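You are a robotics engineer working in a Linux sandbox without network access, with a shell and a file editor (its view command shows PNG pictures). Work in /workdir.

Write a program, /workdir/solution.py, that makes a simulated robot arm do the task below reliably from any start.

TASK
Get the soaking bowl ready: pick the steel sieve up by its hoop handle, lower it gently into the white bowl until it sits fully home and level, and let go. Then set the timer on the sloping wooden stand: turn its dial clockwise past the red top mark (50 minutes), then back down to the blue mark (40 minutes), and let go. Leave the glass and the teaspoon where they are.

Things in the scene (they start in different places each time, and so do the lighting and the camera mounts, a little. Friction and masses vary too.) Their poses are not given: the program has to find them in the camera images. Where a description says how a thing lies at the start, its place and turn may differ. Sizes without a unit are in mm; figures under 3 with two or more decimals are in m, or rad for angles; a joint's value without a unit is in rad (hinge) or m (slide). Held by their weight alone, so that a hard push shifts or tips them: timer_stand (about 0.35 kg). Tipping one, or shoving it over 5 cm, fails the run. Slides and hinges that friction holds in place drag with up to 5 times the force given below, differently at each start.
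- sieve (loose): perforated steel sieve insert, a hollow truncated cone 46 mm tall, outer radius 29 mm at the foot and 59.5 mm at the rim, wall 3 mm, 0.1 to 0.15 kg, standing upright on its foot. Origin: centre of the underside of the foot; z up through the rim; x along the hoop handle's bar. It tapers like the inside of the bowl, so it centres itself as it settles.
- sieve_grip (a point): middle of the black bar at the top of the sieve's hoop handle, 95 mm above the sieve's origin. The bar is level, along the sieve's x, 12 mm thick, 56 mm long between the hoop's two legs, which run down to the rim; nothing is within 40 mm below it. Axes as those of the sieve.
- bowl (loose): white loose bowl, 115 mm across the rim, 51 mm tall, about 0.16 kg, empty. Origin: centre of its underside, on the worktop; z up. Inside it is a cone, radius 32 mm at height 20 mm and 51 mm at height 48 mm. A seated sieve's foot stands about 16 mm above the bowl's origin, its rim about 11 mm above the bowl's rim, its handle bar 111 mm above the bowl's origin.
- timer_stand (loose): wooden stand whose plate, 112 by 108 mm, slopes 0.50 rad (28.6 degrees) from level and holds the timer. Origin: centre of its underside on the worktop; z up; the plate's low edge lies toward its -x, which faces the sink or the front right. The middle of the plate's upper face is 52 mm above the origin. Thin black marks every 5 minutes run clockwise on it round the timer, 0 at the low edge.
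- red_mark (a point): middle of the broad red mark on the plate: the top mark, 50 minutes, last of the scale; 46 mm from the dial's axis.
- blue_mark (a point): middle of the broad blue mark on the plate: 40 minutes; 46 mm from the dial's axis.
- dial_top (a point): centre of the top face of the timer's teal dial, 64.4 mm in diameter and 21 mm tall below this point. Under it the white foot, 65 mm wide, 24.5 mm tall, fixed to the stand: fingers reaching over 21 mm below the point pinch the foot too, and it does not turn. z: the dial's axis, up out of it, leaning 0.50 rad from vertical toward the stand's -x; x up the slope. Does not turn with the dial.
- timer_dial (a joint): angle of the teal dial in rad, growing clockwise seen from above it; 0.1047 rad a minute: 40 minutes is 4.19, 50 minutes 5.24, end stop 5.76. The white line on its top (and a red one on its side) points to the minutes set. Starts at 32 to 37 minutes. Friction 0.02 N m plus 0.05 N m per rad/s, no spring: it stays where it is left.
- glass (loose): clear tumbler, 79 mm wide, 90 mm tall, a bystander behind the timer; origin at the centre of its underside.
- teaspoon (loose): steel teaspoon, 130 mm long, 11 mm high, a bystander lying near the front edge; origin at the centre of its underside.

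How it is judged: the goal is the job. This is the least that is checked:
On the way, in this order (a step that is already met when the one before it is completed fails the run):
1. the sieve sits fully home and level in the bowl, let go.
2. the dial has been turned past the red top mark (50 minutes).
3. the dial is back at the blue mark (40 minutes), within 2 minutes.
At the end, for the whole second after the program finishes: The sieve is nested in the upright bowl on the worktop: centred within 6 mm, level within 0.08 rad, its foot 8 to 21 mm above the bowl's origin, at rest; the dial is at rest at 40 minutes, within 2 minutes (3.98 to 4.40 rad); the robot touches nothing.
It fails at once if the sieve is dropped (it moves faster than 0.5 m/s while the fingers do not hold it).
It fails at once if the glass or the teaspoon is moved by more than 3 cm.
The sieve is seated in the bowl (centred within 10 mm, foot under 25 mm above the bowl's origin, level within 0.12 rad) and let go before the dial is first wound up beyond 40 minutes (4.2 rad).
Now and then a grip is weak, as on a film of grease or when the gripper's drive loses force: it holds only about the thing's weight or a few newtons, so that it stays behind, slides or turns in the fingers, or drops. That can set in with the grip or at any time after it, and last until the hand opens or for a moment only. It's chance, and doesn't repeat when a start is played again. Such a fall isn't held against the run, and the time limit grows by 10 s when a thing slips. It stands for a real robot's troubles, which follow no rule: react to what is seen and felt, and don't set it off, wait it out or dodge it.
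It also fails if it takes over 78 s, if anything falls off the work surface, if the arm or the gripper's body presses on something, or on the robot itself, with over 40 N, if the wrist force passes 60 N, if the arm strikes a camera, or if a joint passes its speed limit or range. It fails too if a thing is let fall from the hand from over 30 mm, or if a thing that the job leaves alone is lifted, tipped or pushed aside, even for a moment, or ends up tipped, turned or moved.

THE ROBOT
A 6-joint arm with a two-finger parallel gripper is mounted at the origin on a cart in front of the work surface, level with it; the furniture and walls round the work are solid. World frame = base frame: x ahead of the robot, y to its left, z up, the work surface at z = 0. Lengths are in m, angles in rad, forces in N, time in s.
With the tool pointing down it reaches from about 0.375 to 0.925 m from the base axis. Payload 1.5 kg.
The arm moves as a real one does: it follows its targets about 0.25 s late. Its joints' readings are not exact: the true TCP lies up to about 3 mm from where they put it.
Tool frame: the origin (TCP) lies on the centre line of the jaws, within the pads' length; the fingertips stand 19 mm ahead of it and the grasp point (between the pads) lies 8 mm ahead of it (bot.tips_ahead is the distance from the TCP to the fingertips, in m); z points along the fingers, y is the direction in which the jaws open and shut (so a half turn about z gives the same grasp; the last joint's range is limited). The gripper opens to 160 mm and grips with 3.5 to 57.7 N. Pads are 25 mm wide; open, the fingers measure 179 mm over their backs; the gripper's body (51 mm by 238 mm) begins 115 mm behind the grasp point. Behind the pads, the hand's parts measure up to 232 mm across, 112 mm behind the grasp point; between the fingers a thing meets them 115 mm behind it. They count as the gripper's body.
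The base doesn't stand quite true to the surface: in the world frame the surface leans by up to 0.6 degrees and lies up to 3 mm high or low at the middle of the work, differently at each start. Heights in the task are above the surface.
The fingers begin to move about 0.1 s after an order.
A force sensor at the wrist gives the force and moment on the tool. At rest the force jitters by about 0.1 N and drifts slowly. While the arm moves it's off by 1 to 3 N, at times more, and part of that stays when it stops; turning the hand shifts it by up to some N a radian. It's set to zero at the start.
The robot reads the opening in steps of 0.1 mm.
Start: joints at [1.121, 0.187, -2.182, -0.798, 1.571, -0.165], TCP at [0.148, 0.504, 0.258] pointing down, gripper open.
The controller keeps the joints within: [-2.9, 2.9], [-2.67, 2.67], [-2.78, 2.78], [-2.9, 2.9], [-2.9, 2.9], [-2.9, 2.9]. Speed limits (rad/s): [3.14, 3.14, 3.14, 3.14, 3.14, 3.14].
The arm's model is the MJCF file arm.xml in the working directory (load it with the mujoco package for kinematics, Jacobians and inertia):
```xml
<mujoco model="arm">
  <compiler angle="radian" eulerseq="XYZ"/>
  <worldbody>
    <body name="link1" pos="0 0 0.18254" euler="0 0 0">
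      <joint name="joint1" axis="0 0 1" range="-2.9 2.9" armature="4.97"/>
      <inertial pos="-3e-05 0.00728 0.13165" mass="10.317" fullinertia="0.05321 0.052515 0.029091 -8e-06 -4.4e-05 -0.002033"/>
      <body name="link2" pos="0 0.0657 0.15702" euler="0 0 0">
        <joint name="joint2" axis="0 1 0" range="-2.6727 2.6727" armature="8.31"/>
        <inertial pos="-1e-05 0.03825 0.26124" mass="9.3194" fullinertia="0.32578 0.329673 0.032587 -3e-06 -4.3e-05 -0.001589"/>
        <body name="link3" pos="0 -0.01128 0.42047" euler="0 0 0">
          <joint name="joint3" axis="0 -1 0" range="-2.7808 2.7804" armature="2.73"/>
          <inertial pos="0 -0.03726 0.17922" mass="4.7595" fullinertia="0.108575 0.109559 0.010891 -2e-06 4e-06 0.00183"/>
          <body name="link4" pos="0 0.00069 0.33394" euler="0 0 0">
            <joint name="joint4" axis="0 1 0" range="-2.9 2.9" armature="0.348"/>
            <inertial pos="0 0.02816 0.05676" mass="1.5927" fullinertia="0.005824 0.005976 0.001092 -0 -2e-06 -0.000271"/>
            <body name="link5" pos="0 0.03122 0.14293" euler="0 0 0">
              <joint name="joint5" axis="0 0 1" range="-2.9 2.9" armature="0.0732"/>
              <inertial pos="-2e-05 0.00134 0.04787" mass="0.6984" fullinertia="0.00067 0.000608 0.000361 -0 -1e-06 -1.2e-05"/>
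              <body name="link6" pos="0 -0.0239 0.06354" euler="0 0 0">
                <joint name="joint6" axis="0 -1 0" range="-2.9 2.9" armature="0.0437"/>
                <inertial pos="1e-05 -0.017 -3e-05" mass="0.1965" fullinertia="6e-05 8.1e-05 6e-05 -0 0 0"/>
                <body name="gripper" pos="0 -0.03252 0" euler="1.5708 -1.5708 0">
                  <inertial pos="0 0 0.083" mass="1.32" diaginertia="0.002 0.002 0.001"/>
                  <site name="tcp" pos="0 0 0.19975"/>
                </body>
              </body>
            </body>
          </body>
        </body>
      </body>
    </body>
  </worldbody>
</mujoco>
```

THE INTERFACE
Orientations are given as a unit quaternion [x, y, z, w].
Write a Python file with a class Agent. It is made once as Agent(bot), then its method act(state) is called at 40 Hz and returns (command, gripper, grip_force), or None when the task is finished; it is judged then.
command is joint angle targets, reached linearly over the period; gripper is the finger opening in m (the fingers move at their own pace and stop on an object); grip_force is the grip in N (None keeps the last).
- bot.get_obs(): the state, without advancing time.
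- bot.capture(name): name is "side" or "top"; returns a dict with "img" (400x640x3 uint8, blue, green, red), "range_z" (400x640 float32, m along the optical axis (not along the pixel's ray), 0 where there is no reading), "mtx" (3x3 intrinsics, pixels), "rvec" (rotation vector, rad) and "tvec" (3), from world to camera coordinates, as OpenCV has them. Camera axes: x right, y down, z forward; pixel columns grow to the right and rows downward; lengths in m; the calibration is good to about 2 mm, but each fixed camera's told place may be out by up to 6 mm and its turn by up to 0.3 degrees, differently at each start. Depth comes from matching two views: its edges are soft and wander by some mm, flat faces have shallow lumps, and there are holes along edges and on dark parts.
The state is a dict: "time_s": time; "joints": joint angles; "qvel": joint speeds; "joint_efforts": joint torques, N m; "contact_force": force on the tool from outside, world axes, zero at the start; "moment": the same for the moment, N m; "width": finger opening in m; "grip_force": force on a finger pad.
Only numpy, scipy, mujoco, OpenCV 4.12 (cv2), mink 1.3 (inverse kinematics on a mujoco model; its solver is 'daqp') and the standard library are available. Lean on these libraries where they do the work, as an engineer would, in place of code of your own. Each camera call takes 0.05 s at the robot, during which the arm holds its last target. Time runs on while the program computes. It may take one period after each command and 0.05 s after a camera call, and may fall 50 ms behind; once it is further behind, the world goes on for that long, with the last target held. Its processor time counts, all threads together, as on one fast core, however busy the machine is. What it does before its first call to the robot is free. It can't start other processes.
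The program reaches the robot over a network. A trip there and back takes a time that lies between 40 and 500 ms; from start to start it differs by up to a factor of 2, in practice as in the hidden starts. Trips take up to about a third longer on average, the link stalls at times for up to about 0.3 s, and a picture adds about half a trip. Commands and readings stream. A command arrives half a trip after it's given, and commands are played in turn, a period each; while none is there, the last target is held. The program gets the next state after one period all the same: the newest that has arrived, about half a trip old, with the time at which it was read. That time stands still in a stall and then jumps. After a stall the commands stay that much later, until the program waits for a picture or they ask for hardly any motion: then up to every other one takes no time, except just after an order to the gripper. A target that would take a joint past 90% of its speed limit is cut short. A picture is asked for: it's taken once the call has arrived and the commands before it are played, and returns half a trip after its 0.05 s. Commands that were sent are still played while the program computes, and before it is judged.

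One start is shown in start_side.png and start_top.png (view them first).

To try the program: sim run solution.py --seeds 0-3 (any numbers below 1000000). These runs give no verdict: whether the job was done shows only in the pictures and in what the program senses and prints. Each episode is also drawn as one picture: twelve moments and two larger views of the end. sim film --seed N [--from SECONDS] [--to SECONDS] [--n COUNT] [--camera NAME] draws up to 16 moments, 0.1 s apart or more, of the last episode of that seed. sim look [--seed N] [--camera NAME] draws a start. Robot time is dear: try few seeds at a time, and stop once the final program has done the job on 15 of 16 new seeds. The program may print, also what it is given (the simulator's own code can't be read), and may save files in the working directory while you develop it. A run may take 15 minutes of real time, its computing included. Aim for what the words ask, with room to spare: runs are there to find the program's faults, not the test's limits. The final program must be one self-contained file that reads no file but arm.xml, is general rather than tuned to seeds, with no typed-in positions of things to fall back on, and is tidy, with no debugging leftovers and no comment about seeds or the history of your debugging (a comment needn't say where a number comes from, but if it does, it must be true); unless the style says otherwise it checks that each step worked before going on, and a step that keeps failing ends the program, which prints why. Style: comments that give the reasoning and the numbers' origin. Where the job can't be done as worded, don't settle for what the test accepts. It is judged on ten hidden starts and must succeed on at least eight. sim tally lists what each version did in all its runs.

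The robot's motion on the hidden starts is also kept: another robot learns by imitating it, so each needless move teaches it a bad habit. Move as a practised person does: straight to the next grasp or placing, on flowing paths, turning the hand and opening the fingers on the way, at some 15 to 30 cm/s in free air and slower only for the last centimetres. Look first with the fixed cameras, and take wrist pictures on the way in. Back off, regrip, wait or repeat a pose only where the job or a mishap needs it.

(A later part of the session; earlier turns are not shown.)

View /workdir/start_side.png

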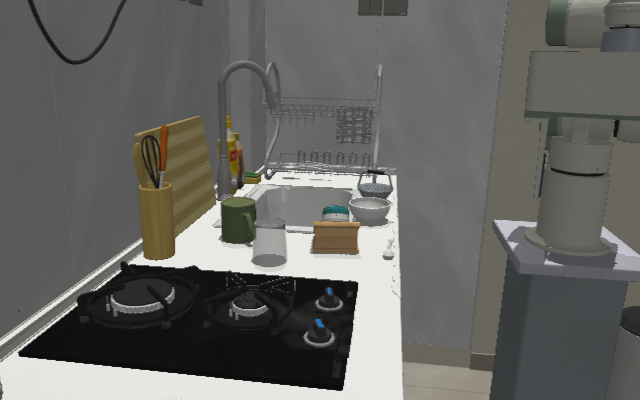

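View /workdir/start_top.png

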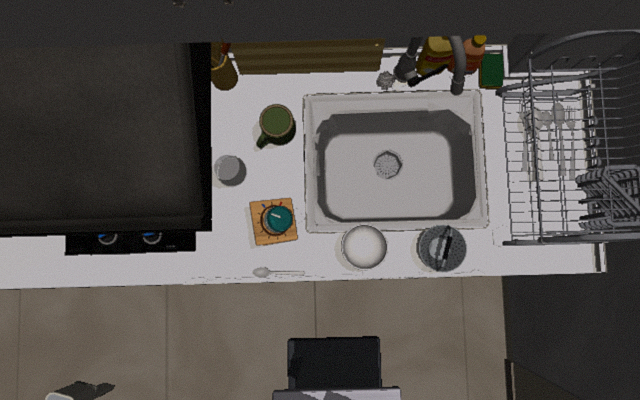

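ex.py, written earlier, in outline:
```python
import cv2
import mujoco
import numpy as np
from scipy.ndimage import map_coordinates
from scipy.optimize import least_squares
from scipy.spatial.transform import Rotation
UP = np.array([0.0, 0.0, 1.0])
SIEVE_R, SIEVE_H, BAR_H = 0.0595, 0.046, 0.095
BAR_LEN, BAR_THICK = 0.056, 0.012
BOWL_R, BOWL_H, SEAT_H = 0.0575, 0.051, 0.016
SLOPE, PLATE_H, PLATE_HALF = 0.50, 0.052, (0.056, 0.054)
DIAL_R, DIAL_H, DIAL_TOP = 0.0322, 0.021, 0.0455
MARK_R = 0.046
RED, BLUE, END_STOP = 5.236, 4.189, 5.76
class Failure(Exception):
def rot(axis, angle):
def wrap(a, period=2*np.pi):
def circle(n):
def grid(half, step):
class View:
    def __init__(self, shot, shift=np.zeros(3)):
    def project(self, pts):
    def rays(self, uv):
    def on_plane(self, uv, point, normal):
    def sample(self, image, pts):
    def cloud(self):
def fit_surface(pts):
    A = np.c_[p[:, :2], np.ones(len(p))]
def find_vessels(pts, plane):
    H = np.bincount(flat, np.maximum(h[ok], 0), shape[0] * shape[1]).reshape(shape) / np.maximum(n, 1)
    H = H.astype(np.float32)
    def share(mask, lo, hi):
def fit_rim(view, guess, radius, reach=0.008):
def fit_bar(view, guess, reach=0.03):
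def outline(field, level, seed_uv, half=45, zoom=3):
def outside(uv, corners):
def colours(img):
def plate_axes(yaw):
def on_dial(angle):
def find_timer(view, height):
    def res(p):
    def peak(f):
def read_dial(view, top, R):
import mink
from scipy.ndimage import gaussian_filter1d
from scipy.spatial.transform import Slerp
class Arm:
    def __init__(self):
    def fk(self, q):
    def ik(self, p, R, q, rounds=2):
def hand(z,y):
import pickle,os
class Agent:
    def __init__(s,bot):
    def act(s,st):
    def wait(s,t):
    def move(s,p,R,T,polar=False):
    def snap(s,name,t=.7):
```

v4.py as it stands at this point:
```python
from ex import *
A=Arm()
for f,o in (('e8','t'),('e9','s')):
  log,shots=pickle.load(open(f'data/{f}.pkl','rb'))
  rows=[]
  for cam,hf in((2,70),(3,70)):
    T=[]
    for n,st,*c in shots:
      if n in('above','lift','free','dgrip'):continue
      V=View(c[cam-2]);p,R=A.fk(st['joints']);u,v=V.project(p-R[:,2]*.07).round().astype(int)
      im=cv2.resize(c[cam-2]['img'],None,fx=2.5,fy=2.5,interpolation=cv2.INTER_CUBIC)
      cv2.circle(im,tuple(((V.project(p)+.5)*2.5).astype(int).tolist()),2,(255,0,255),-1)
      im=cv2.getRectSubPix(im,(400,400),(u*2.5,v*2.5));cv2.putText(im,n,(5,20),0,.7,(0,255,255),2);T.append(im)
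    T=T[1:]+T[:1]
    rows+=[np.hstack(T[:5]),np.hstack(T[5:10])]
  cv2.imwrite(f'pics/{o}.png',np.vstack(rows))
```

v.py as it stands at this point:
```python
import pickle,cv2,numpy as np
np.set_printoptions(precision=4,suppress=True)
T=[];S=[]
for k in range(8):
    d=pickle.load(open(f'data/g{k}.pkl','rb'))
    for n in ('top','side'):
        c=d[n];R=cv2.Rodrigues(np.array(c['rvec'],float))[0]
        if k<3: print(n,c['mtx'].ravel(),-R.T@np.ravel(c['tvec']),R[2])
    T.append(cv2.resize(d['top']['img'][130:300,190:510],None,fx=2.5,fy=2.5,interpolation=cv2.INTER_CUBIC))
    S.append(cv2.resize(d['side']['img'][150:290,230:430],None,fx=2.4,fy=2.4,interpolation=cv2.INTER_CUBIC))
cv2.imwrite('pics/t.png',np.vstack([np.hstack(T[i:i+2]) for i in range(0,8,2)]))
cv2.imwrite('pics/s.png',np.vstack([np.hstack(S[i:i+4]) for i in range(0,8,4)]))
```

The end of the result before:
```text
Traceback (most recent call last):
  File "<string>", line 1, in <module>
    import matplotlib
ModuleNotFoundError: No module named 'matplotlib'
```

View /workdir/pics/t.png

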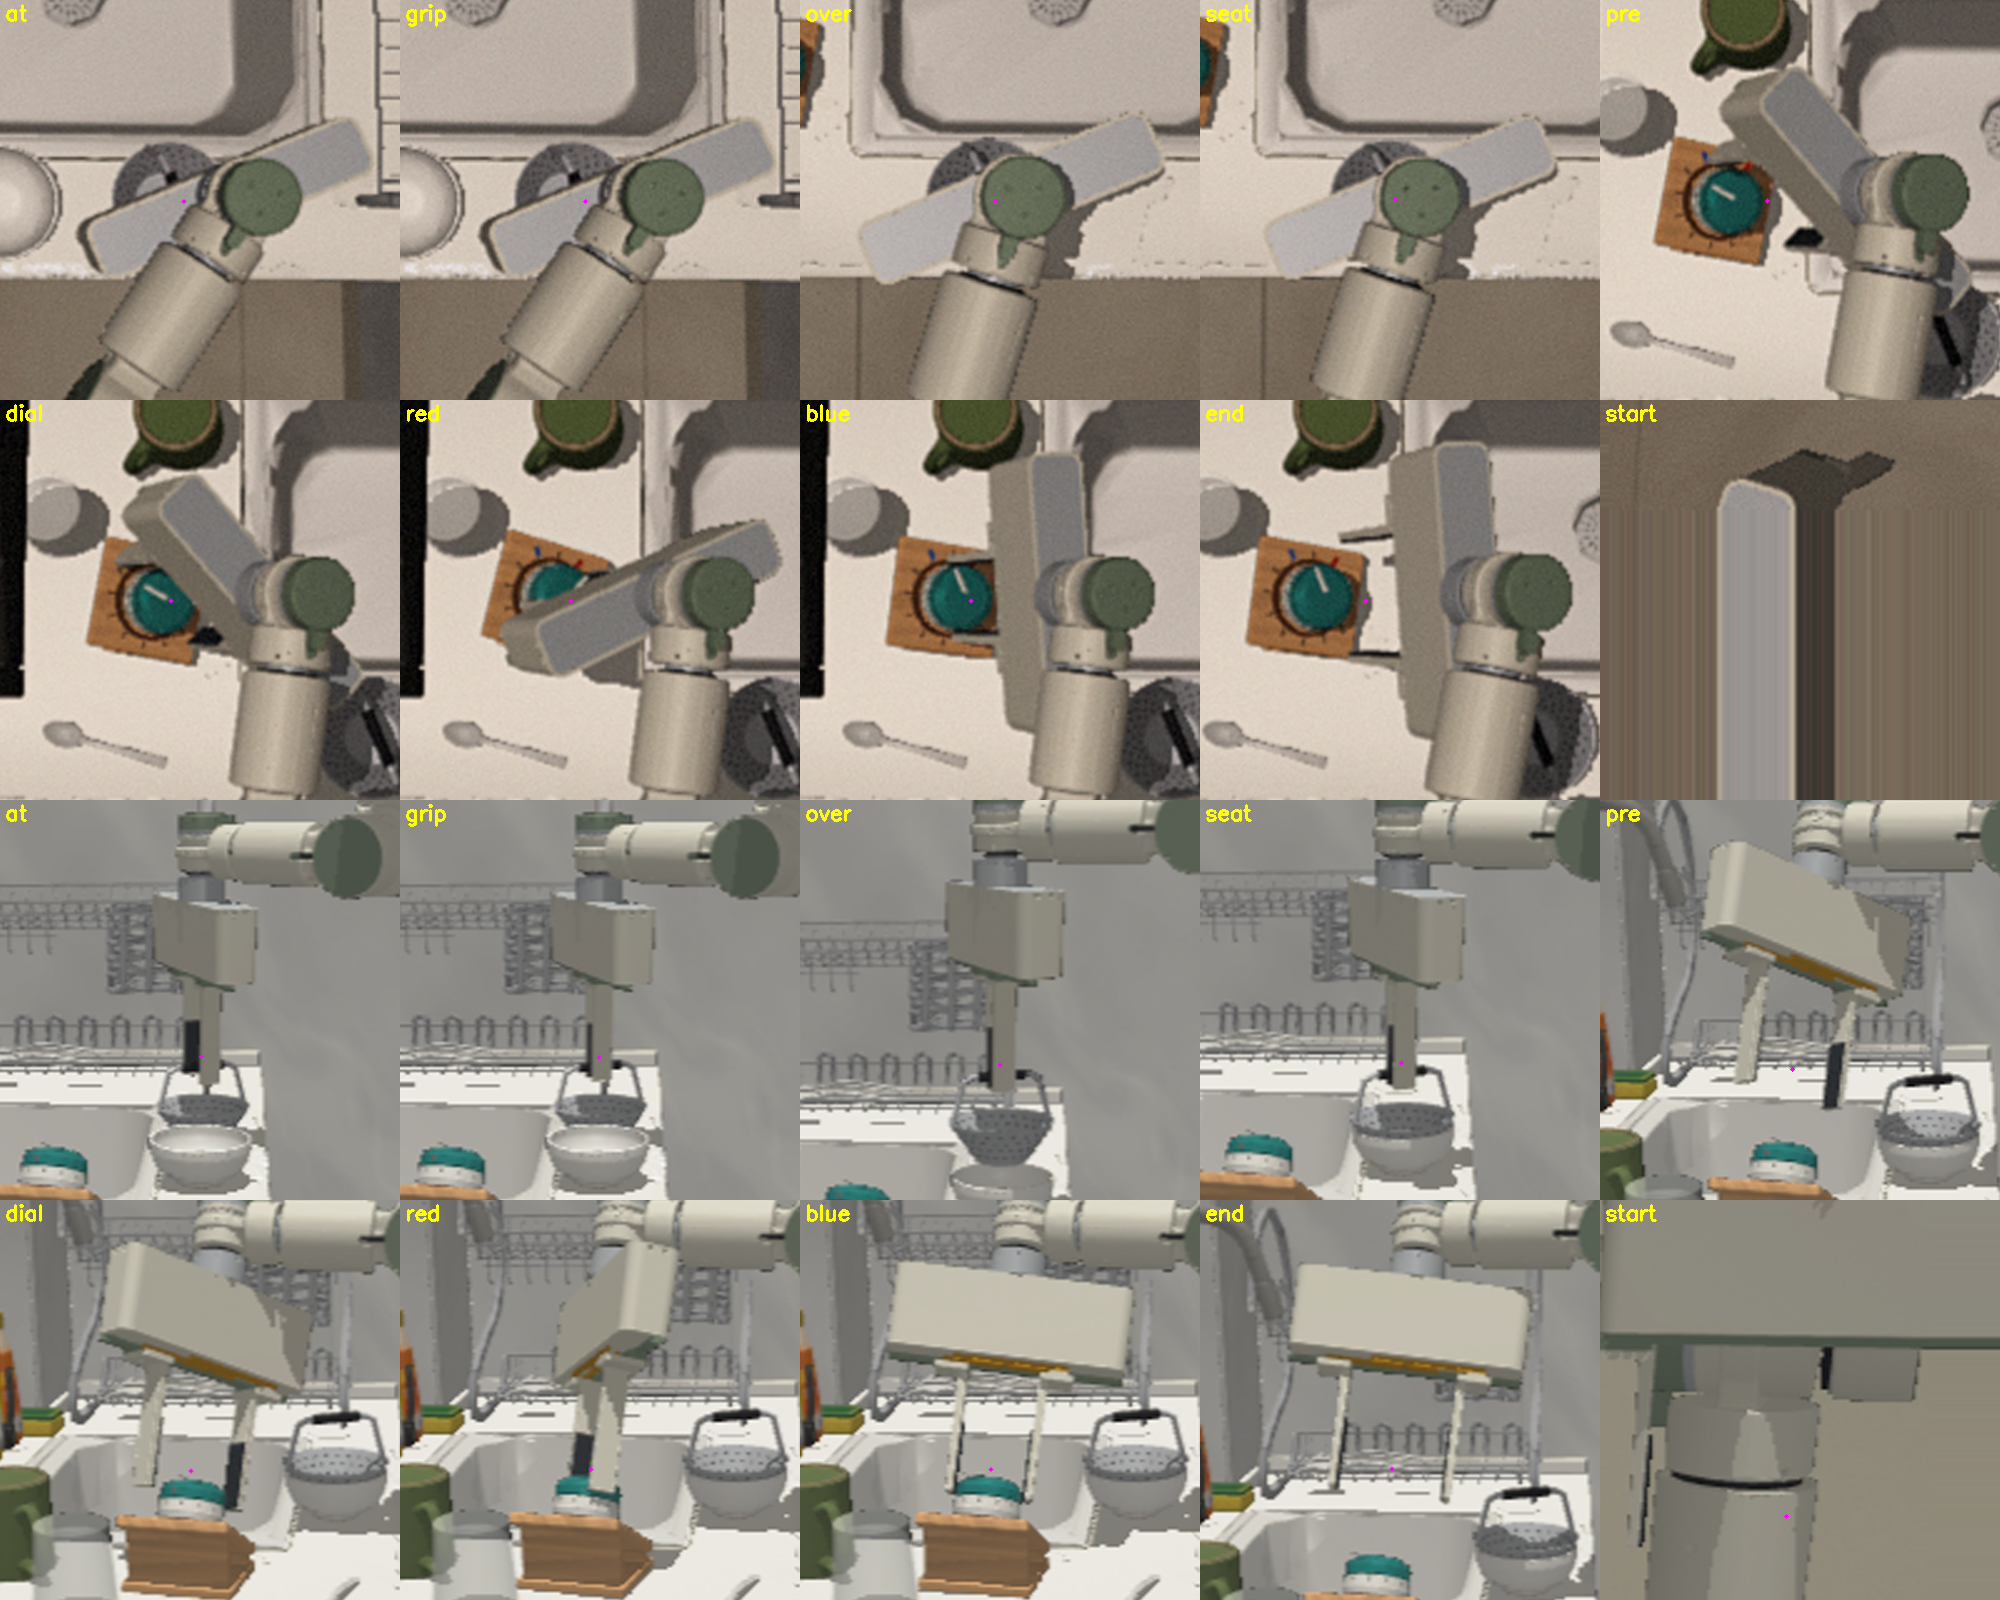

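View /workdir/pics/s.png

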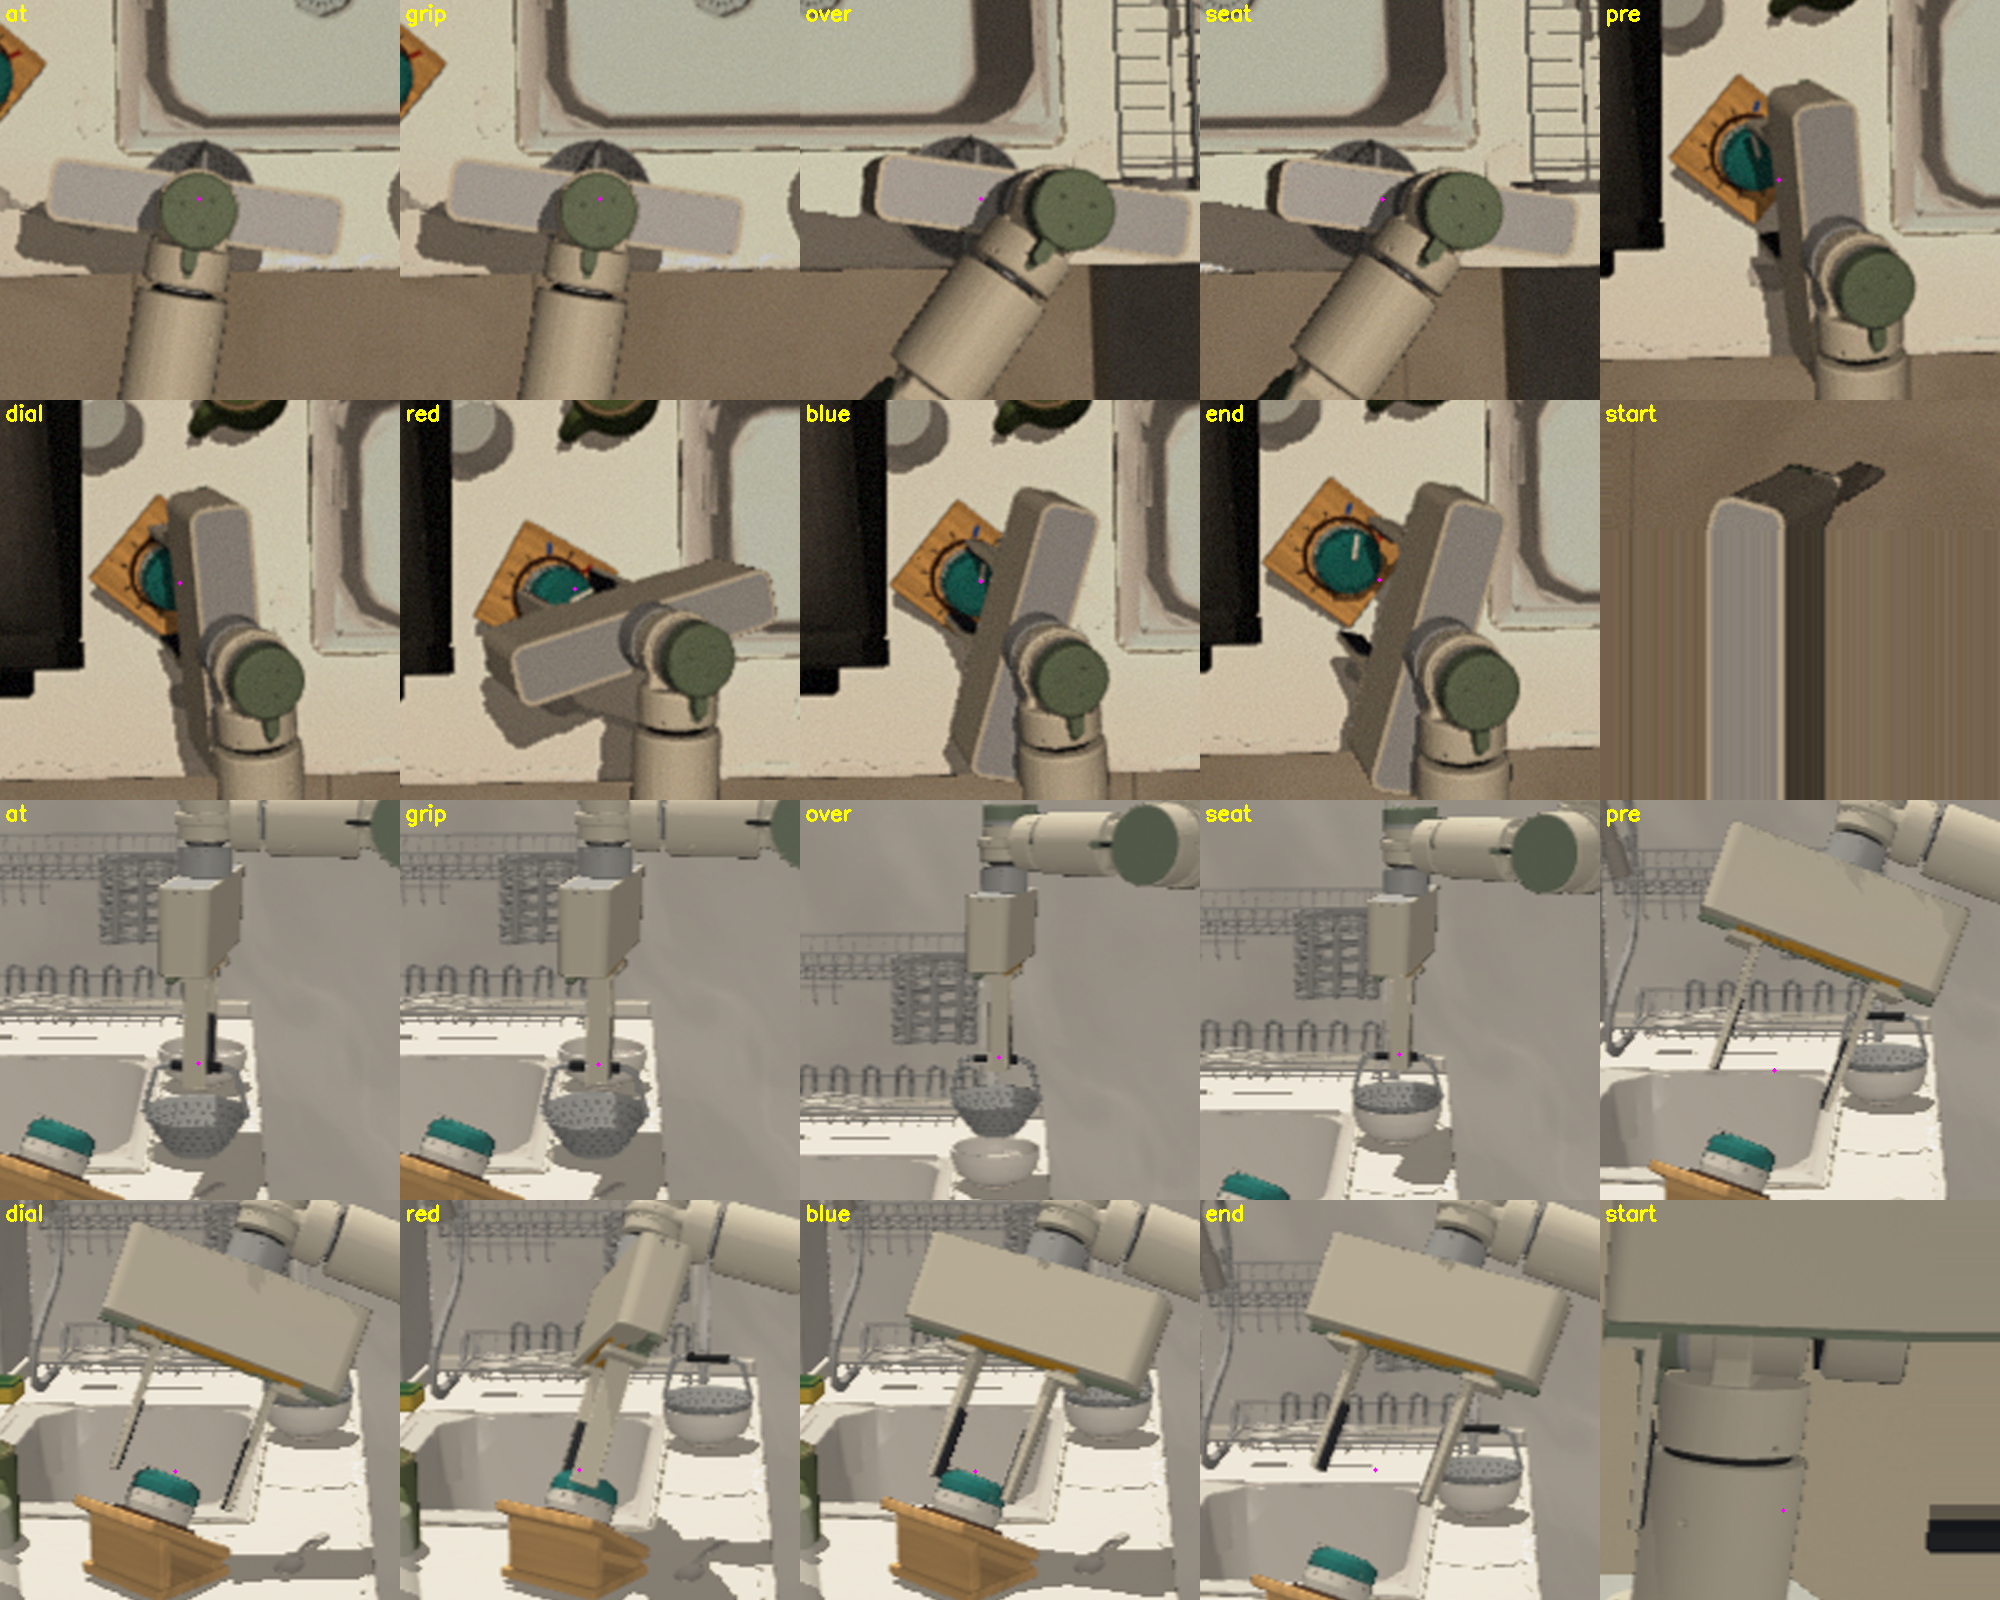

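```bash
cd /workdir; cat > plot.py <<'E'
import cv2,numpy as np
def plot(t,series,fn,W=1800,H=220):
    rows=[]
    for name,Y in series:
        Y=np.array(Y,float).reshape(len(t),-1);im=np.full((H,W,3),255,np.uint8);lo,hi=Y.min(),Y.max()+1e-9
        X=(t-t[0])/(t[-1]-t[0])*(W-1)
        for s in np.arange(np.ceil(t[0]),t[-1]):
            x=int((s-t[0])/(t[-1]-t[0])*(W-1));cv2.line(im,(x,0),(x,H),(225,225,225));cv2.putText(im,str(int(s)),(x,H-3),0,.4,(0,0,0))
        y0=int(H-10-(0-lo)/(hi-lo)*(H-20));cv2.line(im,(0,y0),(W,y0),(180,180,180))
        for y,c in zip(Y.T,[(0,0,255),(0,160,0),(255,0,0),(0,0,0),(200,0,200),(0,160,200)]):
            cv2.polylines(im,[np.c_[X,H-10-(y-lo)/(hi-lo)*(H-20)].astype(np.int32)],False,c,1,cv2.LINE_AA)
        cv2.putText(im,f'{name} [{lo:.4g},{hi:.4g}]',(5,15),0,.55,(0,0,0));im[-1]=0;rows.append(im)
    cv2.imwrite(fn,np.vstack(rows))
E
cat > v5.py <<'E'
from ex import *
from plot import plot
np.set_printoptions(precision=4,suppress=True,linewidth=200)
A=Arm();T=[]
for f in('e8','e9'):
  log,shots=pickle.load(open(f'data/{f}.pkl','rb'))
  t=np.array([l[0]['time_s'] for l in log]);g=lambda k:np.array([l[0][k] for l in log])
  P=np.array([A.fk(l[0]['joints'])[0] for l in log]);C=np.array([A.fk(l[1])[0] for l in log])
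  plot(t,[('p',np.c_[P,C]),('err mm',np.clip((P-C)*1000,-10,10)),('qerr',np.clip(g('joints')-[l[1] for l in log],-.015,.015)),('F',g('contact_force')),('M',g('moment')),('w',np.c_[g('width'),[l[2] for l in log]]),('gf',g('grip_force'))],f'pics/{f}.png')
  for n,st,c,_ in shots[1:]:
    V=View(c);p,R=A.fk(st['joints']);P=V.cloud();L=(P-p)@R
    m=(abs(L[:,0])<.012)&(abs(L[:,1])>.06)&(abs(L[:,1])<.1)&(abs(L[:,2]+.19)<.025)
    x,y=np.meshgrid(np.arange(-.14,.14,.0005),np.arange(-.045,.045,.0005))
    pts=p+np.stack([y,x,0*x-.19],-1)@R.T
    im=np.stack([V.sample(V.img[...,i],pts) for i in range(3)],-1).astype(np.uint8)
    pl=fit_surface(P)[0]
    print(f,n,m.sum(),np.median(L[m,2]),pl@[p[0],p[1],1])
    if n in('at','over','seat','pre','dial','red','blue','end','free'):T.append(im)
cv2.imwrite('pics/t.png',np.hstack([np.vstack(T[:9]),np.vstack(T[9:])]))
E
python v5.py
```

View /workdir/pics/t.png

View /workdir/pics/e8.png

View /workdir/pics/e9.png

```text
e8 above 533 -0.2051489848221429 0.00716283340835676
e8 at 464 -0.205219961121781 0.007283703832996032
e8 grip 455 -0.20650495727759316 0.0072588251678459784
e8 lift 525 -0.20705201595003753 0.007066638739364022
e8 over 553 -0.2059650563701916 0.007782928631955607
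e8 seat 493 -0.20515254451738618 0.007623997514830236
e8 free 563 -0.20654860065231412 0.007345183260062492
e8 pre 302 -0.2035175943592228 0.00900476925537967
e8 dial 262 -0.20434657101426337 0.009021547789578171
e8 dgrip 271 -0.20449796800408943 0.009316139969315978
e8 red 304 -0.20383282128631336 0.009244598929525245
e8 blue 176 -0.20322912223238326 0.008919177068842411
e8 end 212 -0.2065236468073808 0.008717472632440725
e9 above 551 -0.19719614663295673 -0.003395779532668568
e9 at 477 -0.19706518498433895 -0.0033044740350857116
e9 grip 475 -0.19691874895252875 -0.003656413496146844
e9 lift 539 -0.1972246575784393 -0.0035464794557796197
e9 over 533 -0.19604065767046244 -0.003095460938166684
e9 seat 486 -0.19564314289887916 -0.003658770660793238
e9 free 541 -0.19718539043314617 -0.0034872608050655826
e9 pre 210 -0.19680867008450448 -0.003641184385580514
e9 dial 206 -0.1963695977807254 -0.003806381088992681
e9 dgrip 215 -0.19654990730995797 -0.0035930557610225657
e9 red 396 -0.1959563962823859 -0.0038787292081500064
e9 blue 290 -0.19547015055880962 -0.003773165227167692
e9 end 333 -0.19660773612646265 -0.0037152610197737643
```

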